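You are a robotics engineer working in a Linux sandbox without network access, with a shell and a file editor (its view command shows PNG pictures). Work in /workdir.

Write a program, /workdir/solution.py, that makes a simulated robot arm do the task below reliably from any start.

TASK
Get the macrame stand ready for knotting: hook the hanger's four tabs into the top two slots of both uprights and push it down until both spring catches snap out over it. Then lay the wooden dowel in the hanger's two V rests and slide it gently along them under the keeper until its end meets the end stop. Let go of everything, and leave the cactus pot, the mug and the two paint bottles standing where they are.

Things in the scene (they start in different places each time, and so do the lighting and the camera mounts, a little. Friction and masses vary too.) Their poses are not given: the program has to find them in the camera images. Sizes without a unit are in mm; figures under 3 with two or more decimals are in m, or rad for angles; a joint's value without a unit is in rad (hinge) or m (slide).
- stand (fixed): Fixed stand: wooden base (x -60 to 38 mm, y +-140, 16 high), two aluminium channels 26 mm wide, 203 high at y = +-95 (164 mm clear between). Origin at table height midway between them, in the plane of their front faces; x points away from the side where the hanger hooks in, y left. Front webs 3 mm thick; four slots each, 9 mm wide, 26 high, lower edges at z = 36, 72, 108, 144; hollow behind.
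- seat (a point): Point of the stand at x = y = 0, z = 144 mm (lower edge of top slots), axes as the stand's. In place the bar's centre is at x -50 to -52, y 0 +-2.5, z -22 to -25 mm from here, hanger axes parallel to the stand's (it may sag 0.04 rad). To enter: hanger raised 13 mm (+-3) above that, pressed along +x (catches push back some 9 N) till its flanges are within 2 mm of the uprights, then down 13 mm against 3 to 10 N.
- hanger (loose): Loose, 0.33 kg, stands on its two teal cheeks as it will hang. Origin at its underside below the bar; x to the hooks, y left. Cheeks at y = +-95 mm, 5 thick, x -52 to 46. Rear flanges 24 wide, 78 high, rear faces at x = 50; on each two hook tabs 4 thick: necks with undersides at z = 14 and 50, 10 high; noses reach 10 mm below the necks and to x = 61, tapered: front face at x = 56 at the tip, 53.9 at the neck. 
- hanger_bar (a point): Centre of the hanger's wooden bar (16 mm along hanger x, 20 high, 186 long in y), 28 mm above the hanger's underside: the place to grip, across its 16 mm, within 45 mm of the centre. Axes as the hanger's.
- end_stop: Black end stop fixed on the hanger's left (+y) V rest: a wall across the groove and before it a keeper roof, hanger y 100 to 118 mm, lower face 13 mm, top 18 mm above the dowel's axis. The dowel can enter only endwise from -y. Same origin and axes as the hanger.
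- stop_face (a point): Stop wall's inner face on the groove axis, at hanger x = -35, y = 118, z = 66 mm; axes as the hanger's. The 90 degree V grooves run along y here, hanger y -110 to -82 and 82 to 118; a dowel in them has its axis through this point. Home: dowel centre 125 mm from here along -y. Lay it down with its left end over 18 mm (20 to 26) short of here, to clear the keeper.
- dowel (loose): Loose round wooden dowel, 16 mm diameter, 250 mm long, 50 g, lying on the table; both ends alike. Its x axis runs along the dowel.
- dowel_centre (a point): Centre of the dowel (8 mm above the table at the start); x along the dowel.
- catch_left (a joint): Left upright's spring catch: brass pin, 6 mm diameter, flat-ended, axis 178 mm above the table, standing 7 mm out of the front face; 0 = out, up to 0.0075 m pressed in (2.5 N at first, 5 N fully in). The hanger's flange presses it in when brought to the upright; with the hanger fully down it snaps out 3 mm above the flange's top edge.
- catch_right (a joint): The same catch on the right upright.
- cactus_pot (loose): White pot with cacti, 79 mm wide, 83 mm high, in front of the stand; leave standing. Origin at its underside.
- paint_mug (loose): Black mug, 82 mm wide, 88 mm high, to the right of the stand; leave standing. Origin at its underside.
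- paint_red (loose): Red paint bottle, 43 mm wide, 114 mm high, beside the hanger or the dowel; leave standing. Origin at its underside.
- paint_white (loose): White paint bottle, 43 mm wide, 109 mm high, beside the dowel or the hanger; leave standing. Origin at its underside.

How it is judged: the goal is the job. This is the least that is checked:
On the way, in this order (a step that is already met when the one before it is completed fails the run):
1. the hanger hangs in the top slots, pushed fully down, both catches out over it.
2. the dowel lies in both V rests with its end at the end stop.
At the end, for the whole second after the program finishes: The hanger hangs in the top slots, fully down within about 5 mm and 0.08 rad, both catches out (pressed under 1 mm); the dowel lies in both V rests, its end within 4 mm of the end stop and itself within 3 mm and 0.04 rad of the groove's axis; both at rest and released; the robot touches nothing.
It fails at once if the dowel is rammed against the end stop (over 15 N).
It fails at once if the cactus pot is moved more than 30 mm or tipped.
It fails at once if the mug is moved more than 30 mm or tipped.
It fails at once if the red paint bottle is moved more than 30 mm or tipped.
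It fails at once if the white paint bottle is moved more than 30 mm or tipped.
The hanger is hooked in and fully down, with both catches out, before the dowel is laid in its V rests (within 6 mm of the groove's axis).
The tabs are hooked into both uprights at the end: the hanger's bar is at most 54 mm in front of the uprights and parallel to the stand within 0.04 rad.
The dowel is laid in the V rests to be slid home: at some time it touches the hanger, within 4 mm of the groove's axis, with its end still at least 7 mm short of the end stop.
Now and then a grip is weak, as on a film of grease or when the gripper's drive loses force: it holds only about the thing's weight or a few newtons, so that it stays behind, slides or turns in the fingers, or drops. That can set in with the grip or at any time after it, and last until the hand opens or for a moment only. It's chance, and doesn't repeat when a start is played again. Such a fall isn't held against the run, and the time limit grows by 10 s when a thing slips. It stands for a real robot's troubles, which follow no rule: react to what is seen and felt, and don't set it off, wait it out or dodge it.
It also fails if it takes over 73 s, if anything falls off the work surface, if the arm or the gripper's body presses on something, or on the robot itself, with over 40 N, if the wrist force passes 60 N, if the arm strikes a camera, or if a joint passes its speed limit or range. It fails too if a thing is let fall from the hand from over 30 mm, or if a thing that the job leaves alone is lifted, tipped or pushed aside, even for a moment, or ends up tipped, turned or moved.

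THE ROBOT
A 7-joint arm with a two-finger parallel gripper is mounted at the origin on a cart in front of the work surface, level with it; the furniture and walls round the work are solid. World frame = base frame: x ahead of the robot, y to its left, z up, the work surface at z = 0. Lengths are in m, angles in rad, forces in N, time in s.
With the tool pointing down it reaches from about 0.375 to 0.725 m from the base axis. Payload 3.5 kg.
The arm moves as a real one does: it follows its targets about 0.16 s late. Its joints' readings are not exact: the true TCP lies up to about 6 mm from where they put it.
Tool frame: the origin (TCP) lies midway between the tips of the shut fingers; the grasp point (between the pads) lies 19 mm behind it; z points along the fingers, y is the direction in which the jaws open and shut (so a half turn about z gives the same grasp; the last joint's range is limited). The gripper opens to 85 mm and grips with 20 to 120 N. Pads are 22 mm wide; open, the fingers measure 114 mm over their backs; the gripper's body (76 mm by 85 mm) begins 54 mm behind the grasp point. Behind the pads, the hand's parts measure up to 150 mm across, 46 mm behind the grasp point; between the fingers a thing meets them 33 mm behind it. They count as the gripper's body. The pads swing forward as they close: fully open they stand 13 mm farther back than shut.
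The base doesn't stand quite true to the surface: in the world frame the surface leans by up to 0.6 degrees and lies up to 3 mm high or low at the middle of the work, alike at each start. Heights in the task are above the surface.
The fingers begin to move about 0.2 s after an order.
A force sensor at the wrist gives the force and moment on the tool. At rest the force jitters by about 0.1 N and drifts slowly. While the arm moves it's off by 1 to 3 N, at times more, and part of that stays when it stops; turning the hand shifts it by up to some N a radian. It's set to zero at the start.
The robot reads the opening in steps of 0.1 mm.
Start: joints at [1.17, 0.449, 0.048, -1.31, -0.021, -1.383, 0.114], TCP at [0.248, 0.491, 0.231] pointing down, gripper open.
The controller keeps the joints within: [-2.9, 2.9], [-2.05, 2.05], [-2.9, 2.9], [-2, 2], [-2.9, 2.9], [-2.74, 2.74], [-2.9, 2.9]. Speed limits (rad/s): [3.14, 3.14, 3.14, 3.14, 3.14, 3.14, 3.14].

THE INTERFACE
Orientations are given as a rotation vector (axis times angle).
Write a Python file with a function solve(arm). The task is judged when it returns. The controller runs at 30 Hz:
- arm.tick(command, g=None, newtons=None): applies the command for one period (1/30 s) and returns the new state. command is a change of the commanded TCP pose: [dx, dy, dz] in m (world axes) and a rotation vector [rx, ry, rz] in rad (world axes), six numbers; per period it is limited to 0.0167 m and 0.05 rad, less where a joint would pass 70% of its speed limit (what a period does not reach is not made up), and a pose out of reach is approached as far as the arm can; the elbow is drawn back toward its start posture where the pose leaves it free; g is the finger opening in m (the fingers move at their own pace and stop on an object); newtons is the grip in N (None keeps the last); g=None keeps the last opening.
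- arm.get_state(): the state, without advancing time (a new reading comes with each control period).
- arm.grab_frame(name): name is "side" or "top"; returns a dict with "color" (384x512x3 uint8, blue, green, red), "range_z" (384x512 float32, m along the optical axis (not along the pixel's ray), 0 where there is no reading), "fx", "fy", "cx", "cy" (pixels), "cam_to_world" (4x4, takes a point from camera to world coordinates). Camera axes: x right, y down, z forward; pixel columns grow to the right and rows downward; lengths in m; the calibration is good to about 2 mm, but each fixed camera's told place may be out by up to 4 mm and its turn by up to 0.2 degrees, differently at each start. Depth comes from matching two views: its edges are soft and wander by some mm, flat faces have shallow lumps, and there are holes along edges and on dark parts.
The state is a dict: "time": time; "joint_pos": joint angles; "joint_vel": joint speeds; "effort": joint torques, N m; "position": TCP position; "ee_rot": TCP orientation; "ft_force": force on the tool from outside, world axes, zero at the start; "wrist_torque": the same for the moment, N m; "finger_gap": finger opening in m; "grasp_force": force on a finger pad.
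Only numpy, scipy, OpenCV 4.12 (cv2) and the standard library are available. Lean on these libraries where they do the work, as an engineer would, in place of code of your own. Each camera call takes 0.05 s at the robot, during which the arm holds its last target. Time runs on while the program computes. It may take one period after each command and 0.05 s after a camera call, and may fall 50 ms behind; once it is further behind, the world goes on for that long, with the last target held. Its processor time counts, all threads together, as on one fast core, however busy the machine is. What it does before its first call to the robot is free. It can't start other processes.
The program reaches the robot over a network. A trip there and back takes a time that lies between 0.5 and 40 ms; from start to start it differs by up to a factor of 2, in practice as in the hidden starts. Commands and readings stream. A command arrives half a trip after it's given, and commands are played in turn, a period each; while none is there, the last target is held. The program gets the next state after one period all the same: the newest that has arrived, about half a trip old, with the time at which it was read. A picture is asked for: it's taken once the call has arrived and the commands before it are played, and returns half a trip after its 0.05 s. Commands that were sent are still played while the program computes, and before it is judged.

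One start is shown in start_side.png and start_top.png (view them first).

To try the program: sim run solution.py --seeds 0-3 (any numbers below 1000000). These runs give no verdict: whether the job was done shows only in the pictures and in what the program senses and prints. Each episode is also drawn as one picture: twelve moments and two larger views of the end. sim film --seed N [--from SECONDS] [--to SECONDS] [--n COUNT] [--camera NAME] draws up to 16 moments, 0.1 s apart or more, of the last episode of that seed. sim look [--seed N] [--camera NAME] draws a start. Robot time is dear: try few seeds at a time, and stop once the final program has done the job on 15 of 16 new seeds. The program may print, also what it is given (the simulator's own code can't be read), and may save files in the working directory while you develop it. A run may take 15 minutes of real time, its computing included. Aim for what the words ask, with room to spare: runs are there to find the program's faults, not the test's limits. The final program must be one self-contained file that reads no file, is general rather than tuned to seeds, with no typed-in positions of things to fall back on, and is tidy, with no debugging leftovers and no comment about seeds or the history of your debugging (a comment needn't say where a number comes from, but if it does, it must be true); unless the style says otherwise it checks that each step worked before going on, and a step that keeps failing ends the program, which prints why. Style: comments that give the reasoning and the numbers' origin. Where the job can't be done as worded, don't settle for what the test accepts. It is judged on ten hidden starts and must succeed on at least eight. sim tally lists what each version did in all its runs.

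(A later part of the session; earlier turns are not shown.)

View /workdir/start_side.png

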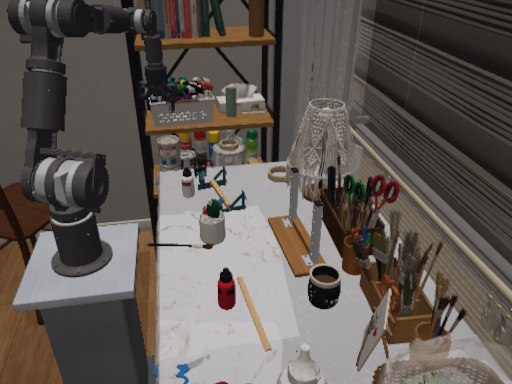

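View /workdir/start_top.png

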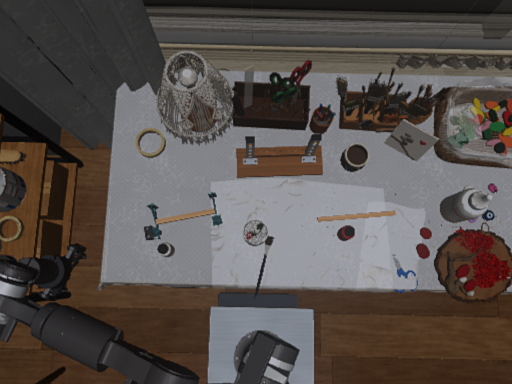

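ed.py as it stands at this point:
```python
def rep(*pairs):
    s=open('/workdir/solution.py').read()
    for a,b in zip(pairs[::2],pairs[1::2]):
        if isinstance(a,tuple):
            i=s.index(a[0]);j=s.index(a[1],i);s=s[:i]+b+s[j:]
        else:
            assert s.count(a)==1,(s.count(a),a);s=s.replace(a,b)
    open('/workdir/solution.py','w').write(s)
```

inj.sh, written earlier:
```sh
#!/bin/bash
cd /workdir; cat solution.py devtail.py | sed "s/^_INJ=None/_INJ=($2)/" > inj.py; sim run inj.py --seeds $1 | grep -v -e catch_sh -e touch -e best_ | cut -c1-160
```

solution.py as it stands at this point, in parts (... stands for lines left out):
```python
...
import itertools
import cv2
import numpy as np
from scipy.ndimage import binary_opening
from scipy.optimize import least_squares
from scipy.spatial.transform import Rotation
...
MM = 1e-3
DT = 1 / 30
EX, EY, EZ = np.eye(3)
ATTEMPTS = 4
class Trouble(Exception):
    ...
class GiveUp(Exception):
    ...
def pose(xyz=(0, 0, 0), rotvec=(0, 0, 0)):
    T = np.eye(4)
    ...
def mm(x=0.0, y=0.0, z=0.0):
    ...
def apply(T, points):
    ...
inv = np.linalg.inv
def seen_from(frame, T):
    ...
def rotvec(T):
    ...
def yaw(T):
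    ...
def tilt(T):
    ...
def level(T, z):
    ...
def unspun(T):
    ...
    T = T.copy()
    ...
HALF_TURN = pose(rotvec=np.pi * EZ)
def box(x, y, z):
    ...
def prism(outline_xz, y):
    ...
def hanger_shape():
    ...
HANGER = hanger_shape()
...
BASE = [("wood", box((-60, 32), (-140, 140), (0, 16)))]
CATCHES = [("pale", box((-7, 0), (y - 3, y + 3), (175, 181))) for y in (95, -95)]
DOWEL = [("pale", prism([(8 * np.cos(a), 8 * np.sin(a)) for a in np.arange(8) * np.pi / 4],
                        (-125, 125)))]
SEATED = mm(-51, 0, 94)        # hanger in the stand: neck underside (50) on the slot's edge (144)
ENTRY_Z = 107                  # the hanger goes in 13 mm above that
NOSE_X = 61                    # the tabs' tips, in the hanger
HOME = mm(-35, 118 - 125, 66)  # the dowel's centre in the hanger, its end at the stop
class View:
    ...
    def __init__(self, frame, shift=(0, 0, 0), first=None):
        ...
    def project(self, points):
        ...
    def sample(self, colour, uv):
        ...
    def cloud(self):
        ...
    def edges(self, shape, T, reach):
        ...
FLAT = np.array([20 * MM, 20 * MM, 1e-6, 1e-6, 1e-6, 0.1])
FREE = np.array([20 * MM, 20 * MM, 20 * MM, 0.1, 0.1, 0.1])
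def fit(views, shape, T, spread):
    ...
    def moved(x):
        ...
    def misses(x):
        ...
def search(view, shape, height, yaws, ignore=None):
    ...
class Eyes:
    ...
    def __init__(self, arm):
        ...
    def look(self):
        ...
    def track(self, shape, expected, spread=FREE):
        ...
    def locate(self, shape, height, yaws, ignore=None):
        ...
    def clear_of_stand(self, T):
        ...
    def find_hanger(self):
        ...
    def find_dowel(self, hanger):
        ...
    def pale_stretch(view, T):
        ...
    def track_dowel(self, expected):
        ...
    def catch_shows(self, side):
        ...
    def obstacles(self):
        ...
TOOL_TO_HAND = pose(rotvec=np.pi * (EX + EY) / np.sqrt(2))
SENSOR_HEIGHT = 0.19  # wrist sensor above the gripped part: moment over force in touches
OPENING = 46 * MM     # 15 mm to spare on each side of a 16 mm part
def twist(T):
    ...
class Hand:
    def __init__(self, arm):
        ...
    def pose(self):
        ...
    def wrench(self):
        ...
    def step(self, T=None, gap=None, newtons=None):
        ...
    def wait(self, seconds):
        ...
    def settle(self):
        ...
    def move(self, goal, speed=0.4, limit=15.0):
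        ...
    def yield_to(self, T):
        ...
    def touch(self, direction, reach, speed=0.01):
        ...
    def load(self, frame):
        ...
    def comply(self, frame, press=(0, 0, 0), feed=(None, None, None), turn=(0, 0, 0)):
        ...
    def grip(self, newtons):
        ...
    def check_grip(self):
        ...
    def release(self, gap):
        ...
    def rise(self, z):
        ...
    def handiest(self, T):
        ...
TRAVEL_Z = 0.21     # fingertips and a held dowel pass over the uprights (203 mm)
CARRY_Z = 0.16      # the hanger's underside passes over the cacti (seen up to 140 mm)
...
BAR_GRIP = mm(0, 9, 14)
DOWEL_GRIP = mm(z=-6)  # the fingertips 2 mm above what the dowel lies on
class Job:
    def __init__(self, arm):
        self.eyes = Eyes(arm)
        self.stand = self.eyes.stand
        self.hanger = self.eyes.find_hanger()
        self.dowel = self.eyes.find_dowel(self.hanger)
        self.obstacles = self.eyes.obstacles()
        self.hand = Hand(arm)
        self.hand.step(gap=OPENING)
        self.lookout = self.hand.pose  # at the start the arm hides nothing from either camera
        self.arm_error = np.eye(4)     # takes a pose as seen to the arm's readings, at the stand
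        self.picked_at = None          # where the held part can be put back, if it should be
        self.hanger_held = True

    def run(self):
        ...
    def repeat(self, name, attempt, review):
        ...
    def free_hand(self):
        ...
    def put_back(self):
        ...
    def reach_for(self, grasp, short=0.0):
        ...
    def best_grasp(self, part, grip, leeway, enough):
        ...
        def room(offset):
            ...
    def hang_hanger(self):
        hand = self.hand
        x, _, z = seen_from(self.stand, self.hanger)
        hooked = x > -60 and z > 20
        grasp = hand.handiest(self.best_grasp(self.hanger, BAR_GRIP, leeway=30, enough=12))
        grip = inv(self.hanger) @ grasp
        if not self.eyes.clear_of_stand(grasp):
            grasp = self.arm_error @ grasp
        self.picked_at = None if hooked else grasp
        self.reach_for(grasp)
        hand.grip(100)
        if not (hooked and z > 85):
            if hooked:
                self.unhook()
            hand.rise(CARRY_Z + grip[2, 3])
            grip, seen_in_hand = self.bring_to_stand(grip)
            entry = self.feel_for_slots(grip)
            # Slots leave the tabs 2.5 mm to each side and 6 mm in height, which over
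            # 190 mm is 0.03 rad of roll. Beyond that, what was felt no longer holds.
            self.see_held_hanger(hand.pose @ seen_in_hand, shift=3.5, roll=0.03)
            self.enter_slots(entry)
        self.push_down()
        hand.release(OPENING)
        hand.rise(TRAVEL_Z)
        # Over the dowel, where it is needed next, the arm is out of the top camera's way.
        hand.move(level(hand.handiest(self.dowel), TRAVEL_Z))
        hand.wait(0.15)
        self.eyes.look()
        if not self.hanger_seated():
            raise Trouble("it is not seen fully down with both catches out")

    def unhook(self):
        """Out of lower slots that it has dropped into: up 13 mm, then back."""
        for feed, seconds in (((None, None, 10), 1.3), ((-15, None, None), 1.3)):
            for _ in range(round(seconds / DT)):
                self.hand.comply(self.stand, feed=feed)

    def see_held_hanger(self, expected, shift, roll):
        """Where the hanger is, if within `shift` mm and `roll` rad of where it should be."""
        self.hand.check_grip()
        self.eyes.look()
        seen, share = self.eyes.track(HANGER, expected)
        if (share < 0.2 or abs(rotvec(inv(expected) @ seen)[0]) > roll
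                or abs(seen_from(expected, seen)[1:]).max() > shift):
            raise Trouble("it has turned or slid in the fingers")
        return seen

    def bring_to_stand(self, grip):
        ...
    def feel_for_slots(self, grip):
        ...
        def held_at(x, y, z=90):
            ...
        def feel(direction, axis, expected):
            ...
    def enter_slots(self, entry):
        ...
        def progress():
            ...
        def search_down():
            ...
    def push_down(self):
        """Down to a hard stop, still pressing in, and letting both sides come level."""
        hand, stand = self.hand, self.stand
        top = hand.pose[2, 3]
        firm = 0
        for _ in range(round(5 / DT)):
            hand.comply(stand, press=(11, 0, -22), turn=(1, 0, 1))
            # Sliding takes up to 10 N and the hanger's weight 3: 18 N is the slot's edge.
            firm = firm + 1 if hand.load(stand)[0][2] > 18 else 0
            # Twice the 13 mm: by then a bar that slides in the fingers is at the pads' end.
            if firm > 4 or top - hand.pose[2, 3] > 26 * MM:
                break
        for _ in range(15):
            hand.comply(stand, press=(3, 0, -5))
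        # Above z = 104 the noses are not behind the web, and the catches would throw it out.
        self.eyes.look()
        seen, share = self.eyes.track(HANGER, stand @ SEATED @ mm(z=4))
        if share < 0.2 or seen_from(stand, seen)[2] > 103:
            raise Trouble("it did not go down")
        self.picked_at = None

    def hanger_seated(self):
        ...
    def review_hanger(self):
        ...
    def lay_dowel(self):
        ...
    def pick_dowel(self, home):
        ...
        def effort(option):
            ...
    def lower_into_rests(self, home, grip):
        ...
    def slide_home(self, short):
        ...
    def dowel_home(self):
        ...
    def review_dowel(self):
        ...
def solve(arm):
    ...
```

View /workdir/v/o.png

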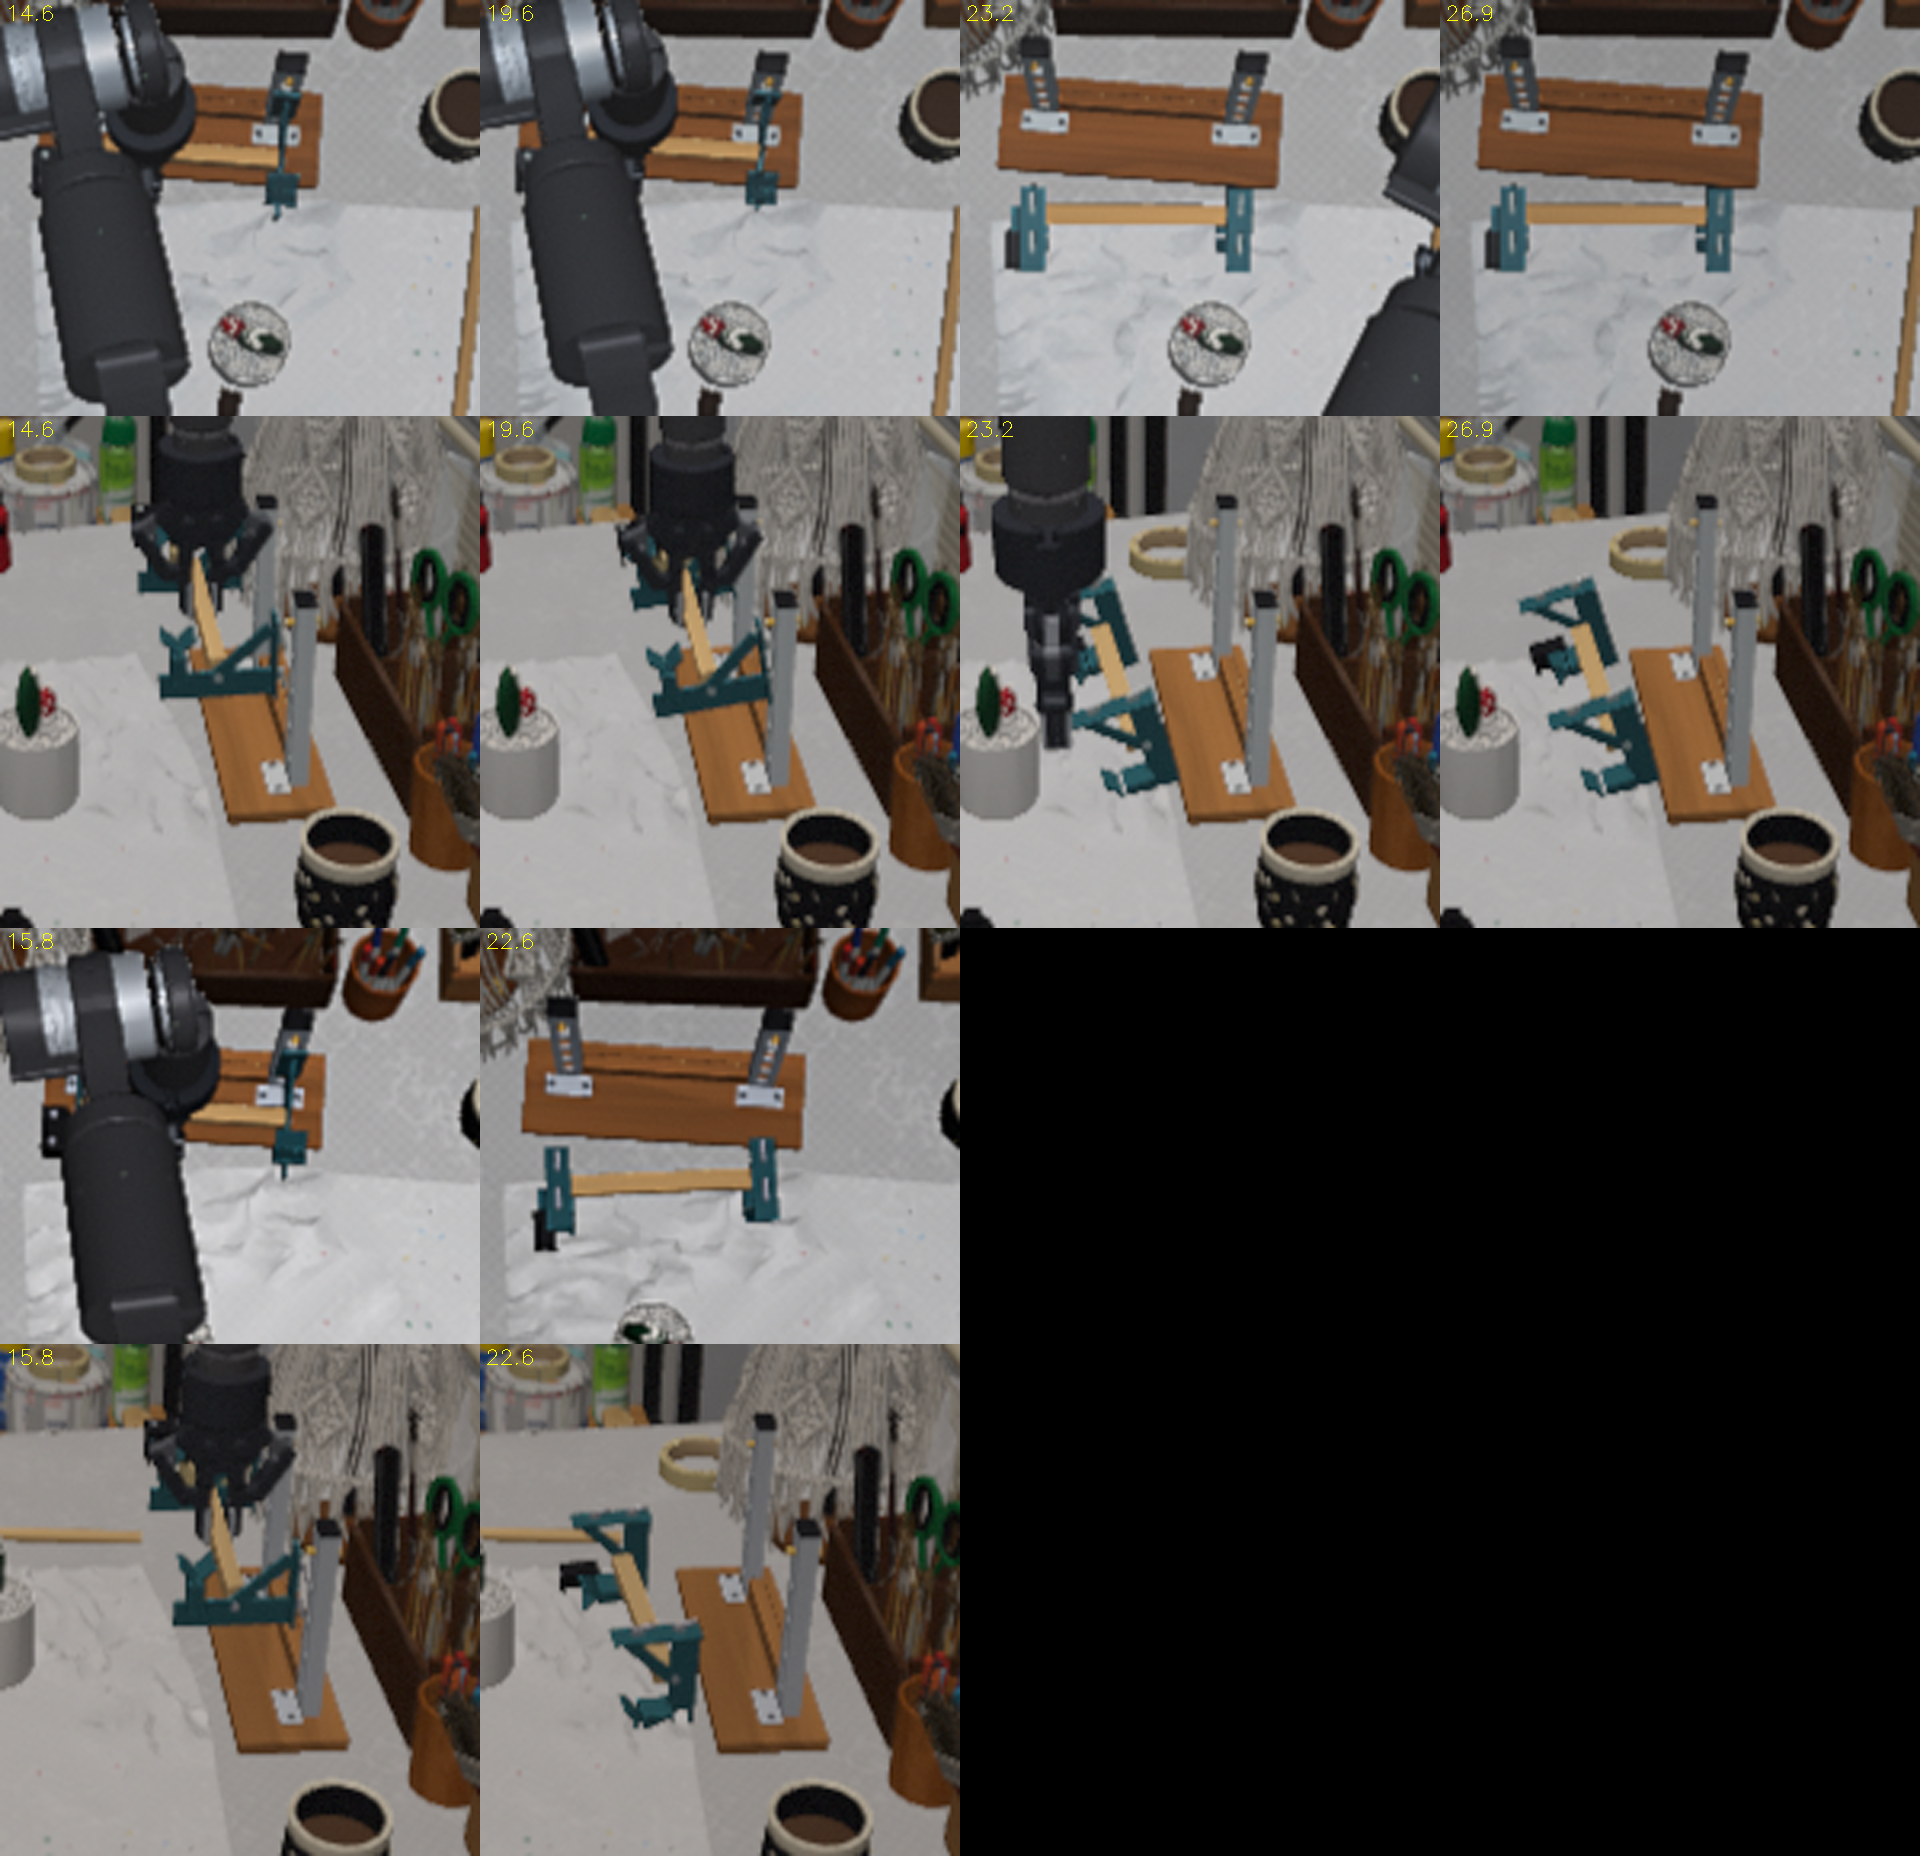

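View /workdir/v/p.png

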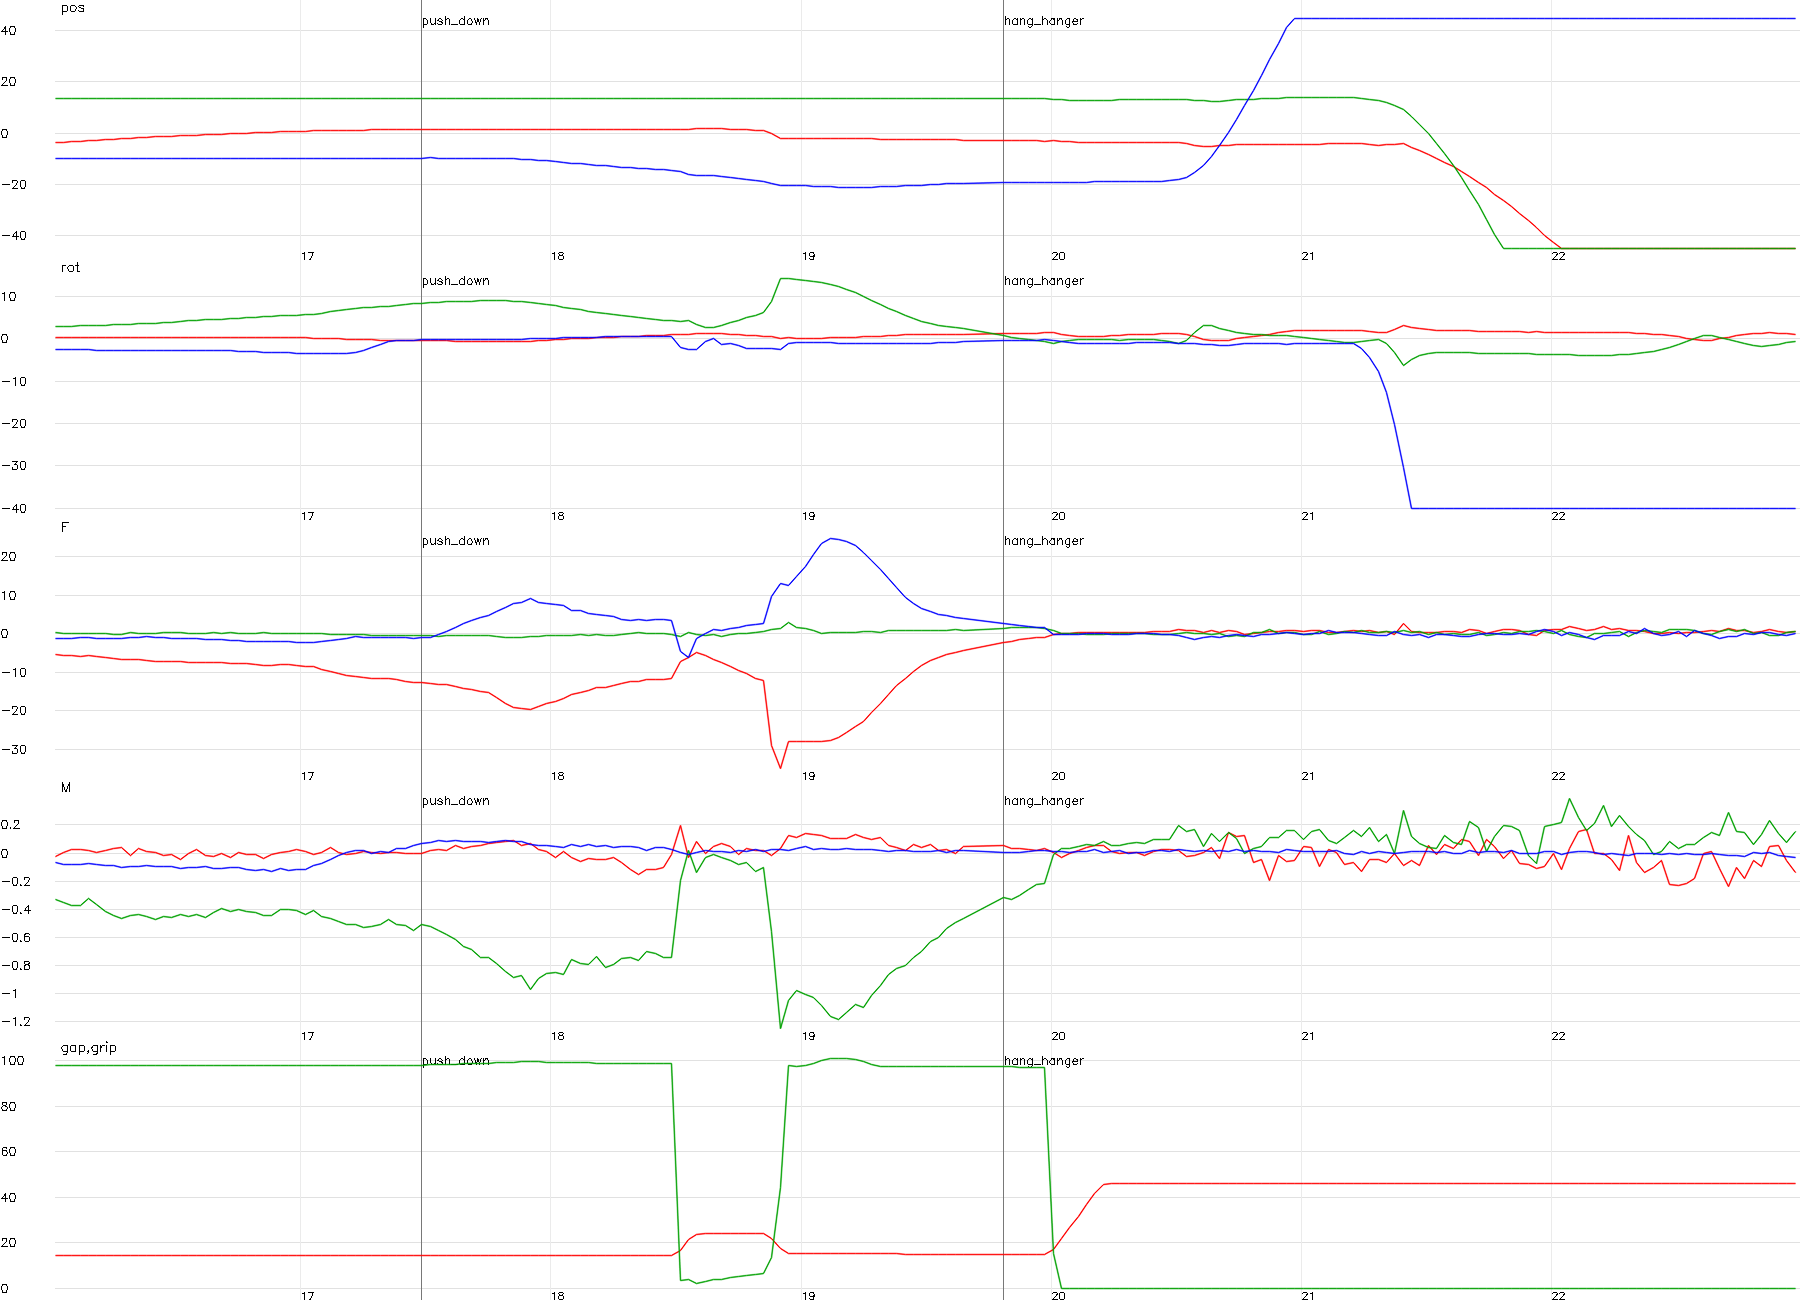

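```bash
cd /workdir; python3 - <<'E'
from ed import rep
rep(('    def unhook(self)','    def see_held'),'''    def unhook(self, lift):
        """Raise the tabs `lift` m in their slots, giving way sideways, and draw them out."""
        hand = self.hand
        top = hand.pose[2, 3] + lift
        for _ in range(round(3 / DT)):
            if hand.pose[2, 3] > top - 2 * MM or hand.wrench[2] < -15:
                break
            hand.comply(self.stand, feed=(None, None, 10))
        for _ in range(round(1 / DT)):
            hand.comply(self.stand, feed=(-15 if hand.load(self.stand)[0][0] < 10 else None, None, None))

''',
'                self.unhook()','                self.unhook(13 * MM)  # it has dropped into lower slots',
('        # Above z = 104','        self.picked_at = None\n\n    def hanger_seated'),'''        # It may be let go only with all four noses behind the web: below z = 104, and with
        # the upper tabs in too, the flanges' tops being nearer than the noses are long.
        self.eyes.look()
        seen, share = self.eyes.track(HANGER, stand @ SEATED @ mm(z=4))
        if (share < 0.2 or seen_from(stand, seen)[2] > 103
                or seen_from(stand, seen @ mm(50, 0, 70))[0] < -9):
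            self.unhook(top - hand.pose[2, 3])
            raise Trouble("not all four tabs went down behind the web")
''')
E
./inj.sh 13 "'push_down',0.8,.024,12" | grep -v -e "track ('D"; cat solution.py
```

```text
seed 13: ran (74.35 s, 1.52 s of it while the program computed)
  peaks (forces smoothed over 0.04 s; joint_speed as a share of its limit): {'wrist_N': 36.67, 'joint_speed': 0.35}
  printed:
    hooking in the hanger: not all four tabs went down behind the web
    done: the hanger is hooked in and the dowel is at its stop
    LOG 5e70f0
      0.0 locate (([ 459.9,  297.8,    0. ,    0. ,   -0. , -494.6]), 0.58)
      0.0 locate (([ 430.2, -251.9,    8. ,   -0. ,   -0. , 1405.2]), 1.0)
      8.7 track ('H', ([-69.3,  -5.9,  93.8,  -4.7, -29.3,  -3.7]), ([ 13.4,  -6.6,   3.9,  -4.4, -28.3,  -5.3]), 0.42)
     14.7 track ('H', ([-64. ,  -1.6, 109.9,  -9.2, -31.4,  -2.5]), ([ 0.1,  0.1,  0. , -4. , -3.9,  2.3]), 0.41)
     18.4 INJECT
     19.8 track ('H', ([ -50.4,   -2.1,   97.8,   -1.6, -169. ,   -5.7]), ([   0.6,   -2.1,   -0.2,   -1.6, -169. ,   -5.7]), 0.42)
     29.8 track ('H', ([-55.7,  -1.1, 111.8,  -8.6,  -3.6,   3.6]), ([-4.7, -1.1, 17.8, -8.6, -3.6,  3.6]), 0.05)
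     29.8 locate (([ 465.1,  295.1,    0. ,    0. ,   -0. , -486.9]), 0.59)
     29.8 locate (([ 430.2, -251.9,    8. ,    0. ,   -0. , 1405.5]), 1.0)
     38.0 track ('H', ([-69.1,  -5.7,  94. ,  -2.3, -29.5,  -2.3]), ([ 13.5,  -6.4,   4.1,  -2. , -28.6,  -4. ]), 0.41)
     44.1 track ('H', ([-64. ,  -0.7, 109.3,  -3.7, -31.7,   0.2]), ([-0.1,  1.2, -0.5, -0.8, -4. ,  3.6]), 0.4)
     50.9 track ('H', ([-50. ,  -1.4,  95.8,   6.4, -46.9,  -3.9]), ([  1. ,  -1.4,  -2.2,   6.4, -46.9,  -3.9]), 0.42)
     54.5 track ('H', ([-50.5,  -0.9,  95.3,   6. , -56.6,   0.1]), ([  0.5,  -0.9,   1.3,   6. , -56.6,   0.1]), 0.63)
     63.5 track_dowel [-1.41 -7.57 -0.  ]
     66.2 track_dowel [ 0.32  1.93 -0.  ]
     72.8 track_dowel [ 0.24  0.7  -0.02]
seed 13 drawn, picture: /workdir/pics/film_49_13.png
1 run
"""Hook the hanger into the macrame stand, then slide the dowel home in its V rests.

Poses come from fitting the parts' outlines to colour edges, as depth is too lumpy
for that. Cameras and arm can disagree by a centimetre, so each held part is looked
at again beside its goal, and the last millimetres are found by touch.

Poses are 4x4 matrices in m. The hand frame sits at the TCP with x across the jaws,
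y along the gripped bar and z up the fingers, like the frames of hanger and dowel.
"""
import itertools

import cv2
import numpy as np
from scipy.ndimage import binary_opening
from scipy.optimize import least_squares
from scipy.spatial.transform import Rotation

cv2.setNumThreads(1)
MM = 1e-3
DT = 1 / 30
EX, EY, EZ = np.eye(3)
ATTEMPTS = 4


class Trouble(Exception):
    """A step did not work: the part is to be put down, found again and retried."""


class GiveUp(Exception):
    """The job cannot go on."""


# ------------------------------------------------------------------ geometry

def pose(xyz=(0, 0, 0), rotvec=(0, 0, 0)):
    T = np.eye(4)
    T[:3, :3] = Rotation.from_rotvec(rotvec).as_matrix()
    T[:3, 3] = xyz
    return T


def mm(x=0.0, y=0.0, z=0.0):
    """A pure shift, given in mm."""
    return pose(np.array([x, y, z]) * MM)


def apply(T, points):
    return np.asarray(points) @ T[:3, :3].T + T[:3, 3]


inv = np.linalg.inv


def seen_from(frame, T):
    """Position of T in `frame`, in mm."""
    return apply(inv(frame), T[:3, 3]) / MM


def rotvec(T):
    return Rotation.from_matrix(T[:3, :3]).as_rotvec()


def yaw(T):
    return np.arctan2(T[1, 0], T[0, 0])


def tilt(T):
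    return np.arccos(np.clip(T[2, 2], -1, 1))


def level(T, z):
    """T stood upright at height z."""
    return pose((T[0, 3], T[1, 3], z), yaw(T) * EZ)


def unspun(T):
    """A dowel's pose without its meaningless spin about its own axis (y)."""
    x = np.cross(T[:3, 1], EZ)
    x /= np.linalg.norm(x)
    T = T.copy()
    T[:3, 0], T[:3, 2] = x, np.cross(x, T[:3, 1])
    return T


HALF_TURN = pose(rotvec=np.pi * EZ)


def box(x, y, z):
    return np.array(list(itertools.product(x, y, z))) * MM


def prism(outline_xz, y):
    return np.array([(x, v, z) for x, z in outline_xz for v in y]) * MM


def hanger_shape():
    """Sizes are the task's; those of beam, post, brace and V are read off pictures."""
    parts = [("pale", box((-8, 8), (-93, 93), (18, 38)))]
    for y, groove in ((95, (82, 118)), (-95, (-110, -82))):
        cheek = (y - 2.5, y + 2.5)
        parts += [("teal", corners) for corners in (
            box((47, 50), (y - 12, y + 12), (0, 78)),
            box((-52, 46), cheek, (0, 20)),
            box((-43, -27), cheek, (20, 50)),
            prism([(0, 20), (10, 16), (47, 56), (42, 64)], cheek),
            prism([(-35, 50), (-35, 55), (-48, 68), (-51, 65)], groove),
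            prism([(-35, 50), (-35, 55), (-22, 68), (-19, 65)], groove))]
    return parts


# A shape is a list of (colour, corners of a convex part).
HANGER = hanger_shape()
# In the pictures the base's wood ends at about x = 32, short of the stated 38.
BASE = [("wood", box((-60, 32), (-140, 140), (0, 16)))]
CATCHES = [("pale", box((-7, 0), (y - 3, y + 3), (175, 181))) for y in (95, -95)]
DOWEL = [("pale", prism([(8 * np.cos(a), 8 * np.sin(a)) for a in np.arange(8) * np.pi / 4],
                        (-125, 125)))]

SEATED = mm(-51, 0, 94)        # hanger in the stand: neck underside (50) on the slot's edge (144)
ENTRY_Z = 107                  # the hanger goes in 13 mm above that
NOSE_X = 61                    # the tabs' tips, in the hanger
HOME = mm(-35, 118 - 125, 66)  # the dowel's centre in the hanger, its end at the stop


# ---------------------------------------------------------------- perception

class View:
    """One picture, turned into maps that are about 1 on wood, pale wood or teal."""

    def __init__(self, frame, shift=(0, 0, 0), first=None):
        self.K = np.array([[frame["fx"], 0, frame["cx"]], [0, frame["fy"], frame["cy"]], [0, 0, 1]])
        self.to_world = pose(shift) @ frame["cam_to_world"]
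        self.to_cam = inv(self.to_world)
        self.depth = frame["range_z"]
        table = np.mgrid[0.35:0.7:0.01, -0.4:0.4:0.01, 0:1].reshape(3, -1).T
        u, v = np.clip(self.project(table), 0, (511, 383)).astype(int).T
        colour = frame["color"].astype(np.float32)
        # The table is grey and the darkest things on it are black: scaling between the two
        # takes out lighting and haze. The first picture sets this, since in later ones
        # the arm covers much of the table.
        self.white = first.white if first else np.median(colour[v, u], axis=0)
        self.black = first.black if first else np.percentile(colour[v, u].mean(1), 1)
        b, g, r = cv2.split(((colour - self.black) / (self.white - self.black)).clip(0).astype(np.float32))
        wood = np.minimum(g - b, 2 * (r - g)) / (g + b + 0.2) / 0.17
        # Most wood on the table is the stand's base; bar and dowel are lighter than it.
        self.base_tone = first.base_tone if first else np.median(g[v, u][wood[v, u] > 0.7])
        self.maps = {"wood": wood,
                     "pale": np.minimum(wood, (g - self.base_tone) / 0.2),
                     "teal": (np.minimum(b, g) - r) / (g + r + 0.45) / 0.17}

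    def project(self, points):
        p = apply(self.to_cam, points) @ self.K.T
        return p[..., :2] / p[..., 2:]

    def sample(self, colour, uv):
        uv = uv.astype(np.float32)
        return cv2.remap(self.maps[colour], uv[..., 0], uv[..., 1], cv2.INTER_LINEAR)

    def cloud(self):
        v, u = np.nonzero(self.depth)
        rays = np.c_[u, v, np.ones_like(u)] @ inv(self.K).T
        return apply(self.to_world, rays * self.depth[v, u, None])

    def edges(self, shape, T, reach):
        """Match the outline of `shape` at T to colour edges within `reach` pixels.

        Returns model points, image normals, the edges' places along those normals,
        and how many points were tried. Hidden stretches find no edge and drop out.
        """
        steps = np.arange(-reach - 1.5, reach + 1.51, 0.25)
        between = (steps[1:] + steps[:-1]) / 2
        found, tried = [], 0
        for colour, corners in shape:
            uv = self.project(apply(T, corners))
            a = cv2.convexHull(uv.astype(np.float32), returnPoints=False).ravel()
            b = np.roll(a, -1)
            along = uv[b] - uv[a]
            length = np.linalg.norm(along, axis=1)
            ends = np.cumsum(length)
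            s = np.arange(0.5, ends[-1], 1.2)
            k = np.searchsorted(ends, s)
            back = ((ends[k] - s) / length[k])[:, None]
            points = corners[b[k]] + back * (corners[a[k]] - corners[b[k]])
            normals = along[k, ::-1] * (1, -1) / length[k, None]
            at = self.project(apply(T, points))
            profile = self.sample(colour, at[:, None] + steps[:, None] * normals[:, None]).clip(0)
            # An edge is a fall of the colour over 3 pixels (12 steps), going outward.
            fall = profile[:, :-12].clip(0, 1) - profile[:, 12:].clip(0, 1)
            best = steps[6:-6][np.argmax(fall - 0.05 * abs(steps[6:-6]), axis=1)]
            weight = np.diff(profile).clip(None, 0) ** 2 * (abs(between - best[:, None]) < 1.6)
            offset = weight @ between / (weight.sum(1) + 1e-9)
            found.append(np.c_[points, normals, (at * normals).sum(1) + offset][fall.max(1) > 0.3])
            tried += len(s)
        found = np.vstack(found)
        return found[:, :3], found[:, 3:5], found[:, 5], tried


# How far a fit may be expected to shift and turn a pose.
FLAT = np.array([20 * MM, 20 * MM, 1e-6, 1e-6, 1e-6, 0.1])
FREE = np.array([20 * MM, 20 * MM, 20 * MM, 0.1, 0.1, 0.1])


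def fit(views, shape, T, spread):
    """Refine T until the outline meets the edges; also gives the share of it that does."""
    def moved(x):
        return T @ pose(x[:3] * spread[:3], x[3:6] * spread[3:])

    def misses(x):
        # x[6] is how far the colour bleeds past the true outline, in half pixels.
        P = moved(x)
        return np.concatenate([(view.project(apply(P, p)) * n).sum(1) - d + x[6] / 2
                               for view, (p, n, d, _) in zip(views, matches)] + [x])

    x = np.zeros(7)
    for reach in (5, 4, 3, 2, 1.5):
        matches = [view.edges(shape, moved(x), reach) for view in views]
        result = least_squares(misses, x, loss="cauchy", f_scale=reach / 3, max_nfev=5)
        x = result.x
    return moved(x), np.sum(abs(result.fun[:-7]) < 1) / sum(m[3] for m in matches)


def search(view, shape, height, yaws, ignore=None):
    """Coarse place and yaw of a shape, by template matching in a plan view at `height`."""
    cell, half = 4 * MM, 42
    grid = np.mgrid[0.25:0.8:cell, -0.55:0.55:cell, height:height + 0.5].squeeze().transpose(1, 2, 0)
    uv = view.project(grid)
    plans = {colour: view.sample(colour, uv).clip(0, 1) for colour, _ in shape}
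    allowed = True if ignore is None else np.linalg.norm(grid[..., :2] - ignore[:2, 3], axis=-1) > 0.06
    best = (-np.inf,)
    for angle in yaws:
        score = 0
        for colour, plan in plans.items():
            inside = np.zeros((2 * half + 1,) * 2, np.uint8)
            for corners in (p for c, p in shape if c == colour):
                xy = apply(pose(rotvec=angle * EZ), corners)[:, 1::-1] / cell + half
                cv2.fillConvexPoly(inside, cv2.convexHull(np.round(xy).astype(np.int32)), 1)
            rim = cv2.dilate(inside, np.ones((7, 7))) - cv2.dilate(inside, np.ones((3, 3)))
            kernel = inside / inside.sum() - rim / rim.sum()
            score = score + cv2.filter2D(plan, -1, kernel, borderType=cv2.BORDER_CONSTANT)
        score = score * allowed / len(plans)
        i = np.unravel_index(np.argmax(score), score.shape)
        best = max(best, (score[i], angle, i))
    return pose(grid[best[2]], best[1] * EZ), best[0]


class Eyes:
    """Both cameras, brought to agree on where the stand is."""

    def __init__(self, arm):
        self.arm = arm
        self.top = View(arm.grab_frame("top"))
        side = arm.grab_frame("side")
        # The stand faces the robot, or the hanger could not be hooked in from here.
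        rough, score = search(self.top, BASE, 0.012, np.arange(-0.8, 0.81, 0.1))
        if score < 0.4:
            raise GiveUp("the stand is not to be seen")
        self.stand, _ = fit([self.top], BASE, level(rough, 0), FLAT)
        # From the side the mug can hide an end of the base. The catches make up for
        # that; they are so small that each is counted several times.
        view = View(side)
        from_side, _ = fit([view], BASE, self.stand, FLAT)
        from_side, _ = fit([view], BASE + 8 * CATCHES, from_side, FLAT)
        self.side_shift = self.stand[:3, 3] - from_side[:3, 3]
        self.side = View(side, self.side_shift)

    def look(self):
        top, side = self.arm.grab_frame("top"), self.arm.grab_frame("side")
        self.top = View(top, first=self.top)
        self.side = View(side, self.side_shift, self.side)

    def track(self, shape, expected, spread=FREE):
        return fit([self.top, self.side], shape, expected, spread)

    def locate(self, shape, height, yaws, ignore=None):
        """Find a loose part whose outline lies about `height` above its origin.

        The top view gives the line of sight to it. After a fall it need not be on
        the table, so several heights along that line are tried in both views.
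        """
        rest = -min(corners[:, 2].min() for _, corners in shape)
        rough, score = search(self.top, shape, rest + height, yaws, ignore)
        if score < 0.2:
            return rough, 0.0
        flat, share = fit([self.top], shape, level(rough, rest), FLAT)
        if share > 0.45 and self.clear_of_stand(flat) and fit([self.side], shape, flat, FLAT)[1] > 0.3:
            return flat, share
        sight = self.top.to_world[:3, 3] - rough[:3, 3]
        starts = [pose(sight * up / sight[2]) @ level(rough, rest) for up in np.arange(0, 0.17, 0.024)]
        T, both = max((self.track(shape, T) for T in starts), key=lambda found: found[1])
        if abs(T[2, 3] - rest) < 6 * MM and abs(T[2, 1]) < 0.04 and share > 0.45:
            return flat, share
        return T, both

    def clear_of_stand(self, T):
        x, y, _ = seen_from(self.stand, T)
        return x < -130 or abs(y) > 250

    def find_hanger(self):
        T, share = self.locate(HANGER, 0.04, np.arange(0, 2 * np.pi, 0.12))
        # Upright, over half of its outline is matched; toppled, about 0.3 is, by chance.
        if share < 0.37 or tilt(T) > 0.6:
            raise GiveUp("the hanger is not seen upright, and I cannot right a toppled one")
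        return T

    def find_dowel(self, hanger):
        # The hanger's bar looks much like the dowel, so its place is left out.
        T, share = self.locate(DOWEL, 0, np.arange(0, np.pi, 0.06), ignore=hanger)
        if share < 0.5 or abs(T[2, 1]) > 0.5:
            raise GiveUp("the dowel is not to be seen lying where it can be gripped")
        T = unspun(T)
        # A fold of cloth may hide one end, and the fit may have taken its edge for the end.
        # The true end is the one with the lower ground beyond it.
< truncated lines 337-614 >
...1) < 0.2]
        near = near[near[:, 2] > part[2, 3] + 0.045]
        offset = max(np.arange(-leeway, leeway + 1, 5),
                     key=lambda s: min(room(s), enough) - (s / 15) ** 2)
        # Soft depth edges swell things by some mm, so a slight overlap is still clear.
        if room(offset) < -5:
            raise GiveUp("there is no room for the hand to grip the part where it lies")
        return part @ grip @ mm(y=offset)

    # ---- hanger

    def hang_hanger(self):
        hand = self.hand
        x, _, z = seen_from(self.stand, self.hanger)
        hooked = x > -60 and z > 20
        grasp = hand.handiest(self.best_grasp(self.hanger, BAR_GRIP, leeway=30, enough=12))
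        grip = inv(self.hanger) @ grasp
        if not self.eyes.clear_of_stand(grasp):
            grasp = self.arm_error @ grasp
        self.picked_at = None if hooked else grasp
        self.reach_for(grasp)
        hand.grip(100)
        if not (hooked and z > 85):
            if hooked:
                self.unhook(13 * MM)  # it has dropped into lower slots
            hand.rise(CARRY_Z + grip[2, 3])
            grip, seen_in_hand = self.bring_to_stand(grip)
            entry = self.feel_for_slots(grip)
            # Slots leave the tabs 2.5 mm to each side and 6 mm in height, which over
            # 190 mm is 0.03 rad of roll. Beyond that, what was felt no longer holds.
            self.see_held_hanger(hand.pose @ seen_in_hand, shift=3.5, roll=0.03)
            self.enter_slots(entry)
        self.push_down()
        hand.release(OPENING)
        hand.rise(TRAVEL_Z)
        # Over the dowel, where it is needed next, the arm is out of the top camera's way.
        hand.move(level(hand.handiest(self.dowel), TRAVEL_Z))
        hand.wait(0.15)
        self.eyes.look()
        if not self.hanger_seated():
            raise Trouble("it is not seen fully down with both catches out")

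    def unhook(self, lift):
        """Raise the tabs `lift` m in their slots, giving way sideways, and draw them out."""
        hand = self.hand
        top = hand.pose[2, 3] + lift
        for _ in range(round(3 / DT)):
            if hand.pose[2, 3] > top - 2 * MM or hand.wrench[2] < -15:
                break
            hand.comply(self.stand, feed=(None, None, 10))
        for _ in range(round(1 / DT)):
            hand.comply(self.stand, feed=(-15 if hand.load(self.stand)[0][0] < 10 else None, None, None))

    def see_held_hanger(self, expected, shift, roll):
        """Where the hanger is, if within `shift` mm and `roll` rad of where it should be."""
        self.hand.check_grip()
        self.eyes.look()
        seen, share = self.eyes.track(HANGER, expected)
        if (share < 0.2 or abs(rotvec(inv(expected) @ seen)[0]) > roll
                or abs(seen_from(expected, seen)[1:]).max() > shift):
            raise Trouble("it has turned or slid in the fingers")
        return seen

    def bring_to_stand(self, grip):
        """Hold the hanger before the uprights; returns hand in hanger and hanger in hand, as seen."""
        hand = self.hand
        staging = self.stand @ mm(-NOSE_X - 22, 0, 90)
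        hand.check_grip()
        hand.move(level(staging, CARRY_Z) @ grip)
        hand.move(staging @ grip)
        hand.settle()
        # This first look also holds the errors of arm and cameras, so the limits are wide.
        expected = hand.pose @ inv(grip)
        seen = self.see_held_hanger(expected, shift=18, roll=0.06)
        slide = seen_from(expected, seen)
        if slide[2] < -9:
            raise Trouble("it has sunk to the fingertips")
        # The jaws centre the bar, so across them all of the difference is such error.
        self.arm_error = pose(-slide[0] * MM * self.stand[:3, 0])
        return mm(*-slide) @ grip, inv(hand.pose) @ seen

    def feel_for_slots(self, grip):
        """Touch the uprights' front and side; returns the hand's pose with the noses at the slots.

        At z = 90 the tabs face solid web and the flanges are below the catches.
        """
        hand, stand = self.hand, self.stand

        def held_at(x, y, z=90):
            return stand @ mm(x - NOSE_X, y, z) @ grip

        def feel(direction, axis, expected):
            hand.settle()
            contact = hand.touch(direction, 14 * MM)
            if contact is None:
                raise Trouble("the tabs did not meet the uprights")
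            return seen_from(stand, contact @ inv(grip))[axis] - expected

        hand.move(held_at(-5, 0))
        grip = mm(x=feel(stand[:3, 0], 0, -NOSE_X)) @ grip
        # Half an upright and half a tab are 15 mm: from beyond that, with the noses
        # 6 mm past the front faces, the tabs' sides find the uprights' sides.
        hand.move(held_at(-5, 0))
        hand.move(held_at(-5, 22))
        hand.move(held_at(6, 22), speed=0.04)
        grip = mm(y=feel(-stand[:3, 1], 1, 15)) @ grip
        hand.move(held_at(6, 18))
        hand.move(held_at(-7, 18))
        hand.wait(0.1)
        # A little high, because the search for the slots runs downward.
        hand.move(held_at(-4, 0, ENTRY_Z + 3))
        hand.settle()
        return held_at(0, 0, ENTRY_Z)

    def enter_slots(self, entry):
        """Press the noses on, slide them down until they go in, then press the catches in."""
        hand, stand = self.hand, self.stand

        def progress():
            return seen_from(stand, hand.pose) - seen_from(stand, entry)

        def search_down():
            for _ in range(round(6 / DT)):
                depth, _, height = progress()
                # On the web, 10 N only bends the grip some 2 mm; in the slots it gains 8.
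                if depth > 5.5:
                    return True
                if height < -7:
                    break
                blocked = hand.load(stand)[0][0] < -7.5
                hand.comply(stand, press=(10, 0, 0), feed=(None, 0, -4) if blocked else (7, 0, 0))
            return False

        hand.move(pose((3 * EZ - 2 * stand[:3, 0]) * MM) @ entry)
        if not search_down():
            hand.move(pose(-4 * MM * stand[:3, 0]) @ hand.pose, limit=30)
            hand.move(pose((9 * EZ - 2 * stand[:3, 0]) * MM) @ entry)
            if not search_down():
                raise Trouble("the tabs did not find the slots")
        # The catches take 10 N at most, so more means that the flanges bear on the uprights;
        # both of them, if there is little moment and the hand has hardly had to turn.
        for _ in range(round(3 / DT)):
            hand.comply(stand, press=(16, 0, 0), turn=(0, 0, 1))
            force, moment = hand.load(stand)
            askew = abs(rotvec(inv(entry) @ hand.pose)[2])
            if force[0] < -13 and abs(moment[2]) < 0.5 and askew < 0.035 and progress()[0] > 7:
                return
        raise Trouble("the flanges did not reach the uprights")

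    def push_down(self):
        """Down to a hard stop, still pressing in, and letting both sides come level."""
        hand, stand = self.hand, self.stand
        top = hand.pose[2, 3]
        firm = 0
        for _ in range(round(5 / DT)):
            hand.comply(stand, press=(11, 0, -22), turn=(1, 0, 1))
            # Sliding takes up to 10 N and the hanger's weight 3: 18 N is the slot's edge.
            firm = firm + 1 if hand.load(stand)[0][2] > 18 else 0
            # Twice the 13 mm: by then a bar that slides in the fingers is at the pads' end.
            if firm > 4 or top - hand.pose[2, 3] > 26 * MM:
                break
        for _ in range(15):
            hand.comply(stand, press=(3, 0, -5))
        # It may be let go only with all four noses behind the web: below z = 104, and with
        # the upper tabs in too, the flanges' tops being nearer than the noses are long.
        self.eyes.look()
        seen, share = self.eyes.track(HANGER, stand @ SEATED @ mm(z=4))
        if (share < 0.2 or seen_from(stand, seen)[2] > 103
                or seen_from(stand, seen @ mm(50, 0, 70))[0] < -9):
            self.unhook(top - hand.pose[2, 3])
            raise Trouble("not all four tabs went down behind the web")
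        self.picked_at = None

    def hanger_seated(self):
        seated = self.stand @ SEATED
        seen, share = self.eyes.track(HANGER, seated)
        brass = min(self.eyes.catch_shows(side) for side in (1, -1))
        if share < 0.25 or abs(seen_from(seated, seen)).max() > 7 or brass < 0.3:
            return False
        self.hanger = seen
        return True

    def review_hanger(self):
        seated = self.hanger_seated()
        if not seated:
            self.hanger = self.eyes.find_hanger()
        self.dowel = self.eyes.find_dowel(self.hanger)
        return seated

    # ---- dowel

    def lay_dowel(self):
        hand = self.hand
        home = level(self.stand, 0) @ pose(seen_from(self.stand, self.hanger @ HOME) * MM)
        x, short, z = seen_from(home, self.dowel)
        if np.hypot(x, z) < 7:
            self.picked_at = None
            self.reach_for(hand.handiest(self.arm_error @ home @ mm(y=short) @ DOWEL_GRIP))
            hand.grip(25)
            short = -short
        else:
            short = self.lower_into_rests(home, self.pick_dowel(home))
        self.slide_home(short)
        hand.release(36 * MM)
        hand.rise(home[2, 3] + 0.08)
        hand.wait(0.2)
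        self.eyes.look()
        if not self.dowel_home():
            raise Trouble("it is not seen in the rests at the end stop")

    def pick_dowel(self, home):
        """Pick the dowel up; returns the hand's pose in it."""
        hand = self.hand
        grasp = self.best_grasp(self.dowel, DOWEL_GRIP, leeway=55, enough=18)

        def effort(option):
            # Least turning, within the last joint's range. Laid down, the dowel's centre is
            # 31 mm right of the hanger's, so a grip far toward that side would crowd the V.
            G, grip = option
            start, pick, place = twist(hand.target), twist(G), twist(home @ grip)
            return (abs(pick - start) + abs(place - pick)
                    + 10 * (abs(pick) > 2.65) + 10 * (grip[1, 3] < -18 * MM))

        # The hand may be either way round, and either end of the dowel may go left.
        grasp, grip = min(((G, inv(D) @ G) for G in (grasp, grasp @ HALF_TURN)
                           for D in (self.dowel, self.dowel @ HALF_TURN)), key=effort)
        self.reach_for(grasp, short=8 * MM)
        if self.dowel[2, 3] < 0.03:
            table = hand.touch(-EZ, 26 * MM, speed=0.012)
            if table is None:
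                raise Trouble("the fingers did not find the table")
            # The tips swing some 3 mm forward as they close, and should stay 2 mm clear.
            grasp = pose(4.5 * MM * EZ) @ table
        hand.move(grasp)
        self.picked_at = grasp
        hand.grip(25)
        hand.rise(TRAVEL_Z)
        return grip

    def lower_into_rests(self, home, grip):
        """Lay the dowel in the Vs, clear of the keeper; returns how far it is from home, in mm."""
        hand, stand = self.hand, self.stand
        hover = self.arm_error @ home @ mm(0, -26, 36)
        above = level(hover @ grip, TRAVEL_Z)
        if abs(twist(above) - twist(hand.target)) > 2:
            # A long turn is made well clear of the uprights.
            hand.move(pose(0.75 * (hand.target - above)[:3, 3]) @ above)
        hand.move(above)
        hand.move(hover @ grip)
        hand.settle()
        self.eyes.look()
        expected = inv(self.arm_error) @ hand.pose @ inv(grip)
        seen = self.eyes.track_dowel(expected)
        if seen is None:
            raise Trouble("it has turned in the fingers")
        grip = mm(*-seen_from(expected, seen)) @ grip
        # The fingers, 11 mm to each side, must stay between the Vs at +-82 mm all the way.
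        if not -35 * MM < grip[1, 3] < 70 * MM:
            raise Trouble("it is held too far from its centre")
        # 24 mm short leaves 6 mm to the keeper and 12 mm of the left V under the end.
        laid = self.arm_error @ home @ mm(y=-24) @ grip
        hand.move(pose(30 * MM * EZ) @ laid)
        hand.move(pose(7 * MM * EZ) @ laid, speed=0.06, limit=8)
        # If one end lands first, some 2 N there turns the dowel level in the light grip.
        # In a weak grip it lands unfelt and slides up the pads, hence the limit and the look.
        for _ in range(round(4 / DT)):
            hand.comply(stand, feed=(None, 0, -8))
            height = (hand.pose[2, 3] - laid[2, 3]) / MM
            if hand.load(stand)[0][2] > (3.5 if height < 7 else 8) or height < -12:
                break
        self.eyes.look()
        seen = self.eyes.track_dowel(home @ mm(y=-24))
        if height >= 7 or seen is None or (abs(seen_from(home, seen)) > (7, 35, 7)).any():
            raise Trouble("it did not come to rest in both grooves")
        self.picked_at = None
        return -seen_from(home, seen)[1]

    def slide_home(self, short):
        """Slide about `short` mm along the grooves, resting lightly, until the stop pushes back."""
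        hand, stand = self.hand, self.stand
        start = seen_from(stand, hand.pose)[1]
        for _ in range(round(1 / DT)):
            hand.comply(stand, press=(0, 0, -0.5), feed=(None, 0, None))
            if hand.load(stand)[0][2] < 2.5:
                break
        # Sideways the arm gives about 1 mm a newton, so at 8 mm/s the force rises slowly.
        # Friction in the Vs can match what presses the dowel into them; the stop is beyond that.
        for _ in range(round((short + 18) / 8 / DT)):
            hand.comply(stand, press=(0, 0, -1), feed=(None, 8, None))
            across, along, up = hand.load(stand)[0]
            travel = seen_from(stand, hand.pose)[1] - start
            if -along > min(3.5 + np.hypot(across, up), 8) or travel > short + 12:
                break
        # Let the push die down, or the arm would spring forward as the fingers open.
        hand.yield_to(hand.pose)
        for _ in range(round(1 / DT)):
            hand.comply(stand, press=(0, 0, -0.5))
            if -hand.load(stand)[0][1] < 3:
                break

    def dowel_home(self):
        home = self.hanger @ HOME
        seen = self.eyes.track_dowel(home)
        return seen is not None and (abs(seen_from(home, seen)) < (5, 3.5, 5)).all()

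    def review_dowel(self):
        if not self.hanger_seated():
            raise GiveUp("the hanger has come out of its seat")
        if self.dowel_home():
            return True
        home = self.hanger @ HOME
        self.dowel = self.eyes.track_dowel(home @ mm(y=-15))
        if self.dowel is None or abs(seen_from(home, self.dowel)[0]) > 6:
            self.dowel = self.eyes.find_dowel(self.hanger)
        return False


def solve(arm):
    try:
        Job(arm).run()
        print("done: the hanger is hooked in and the dowel is at its stop")
    except (GiveUp, Trouble) as reason:
        print(f"stopped: {reason}")
```

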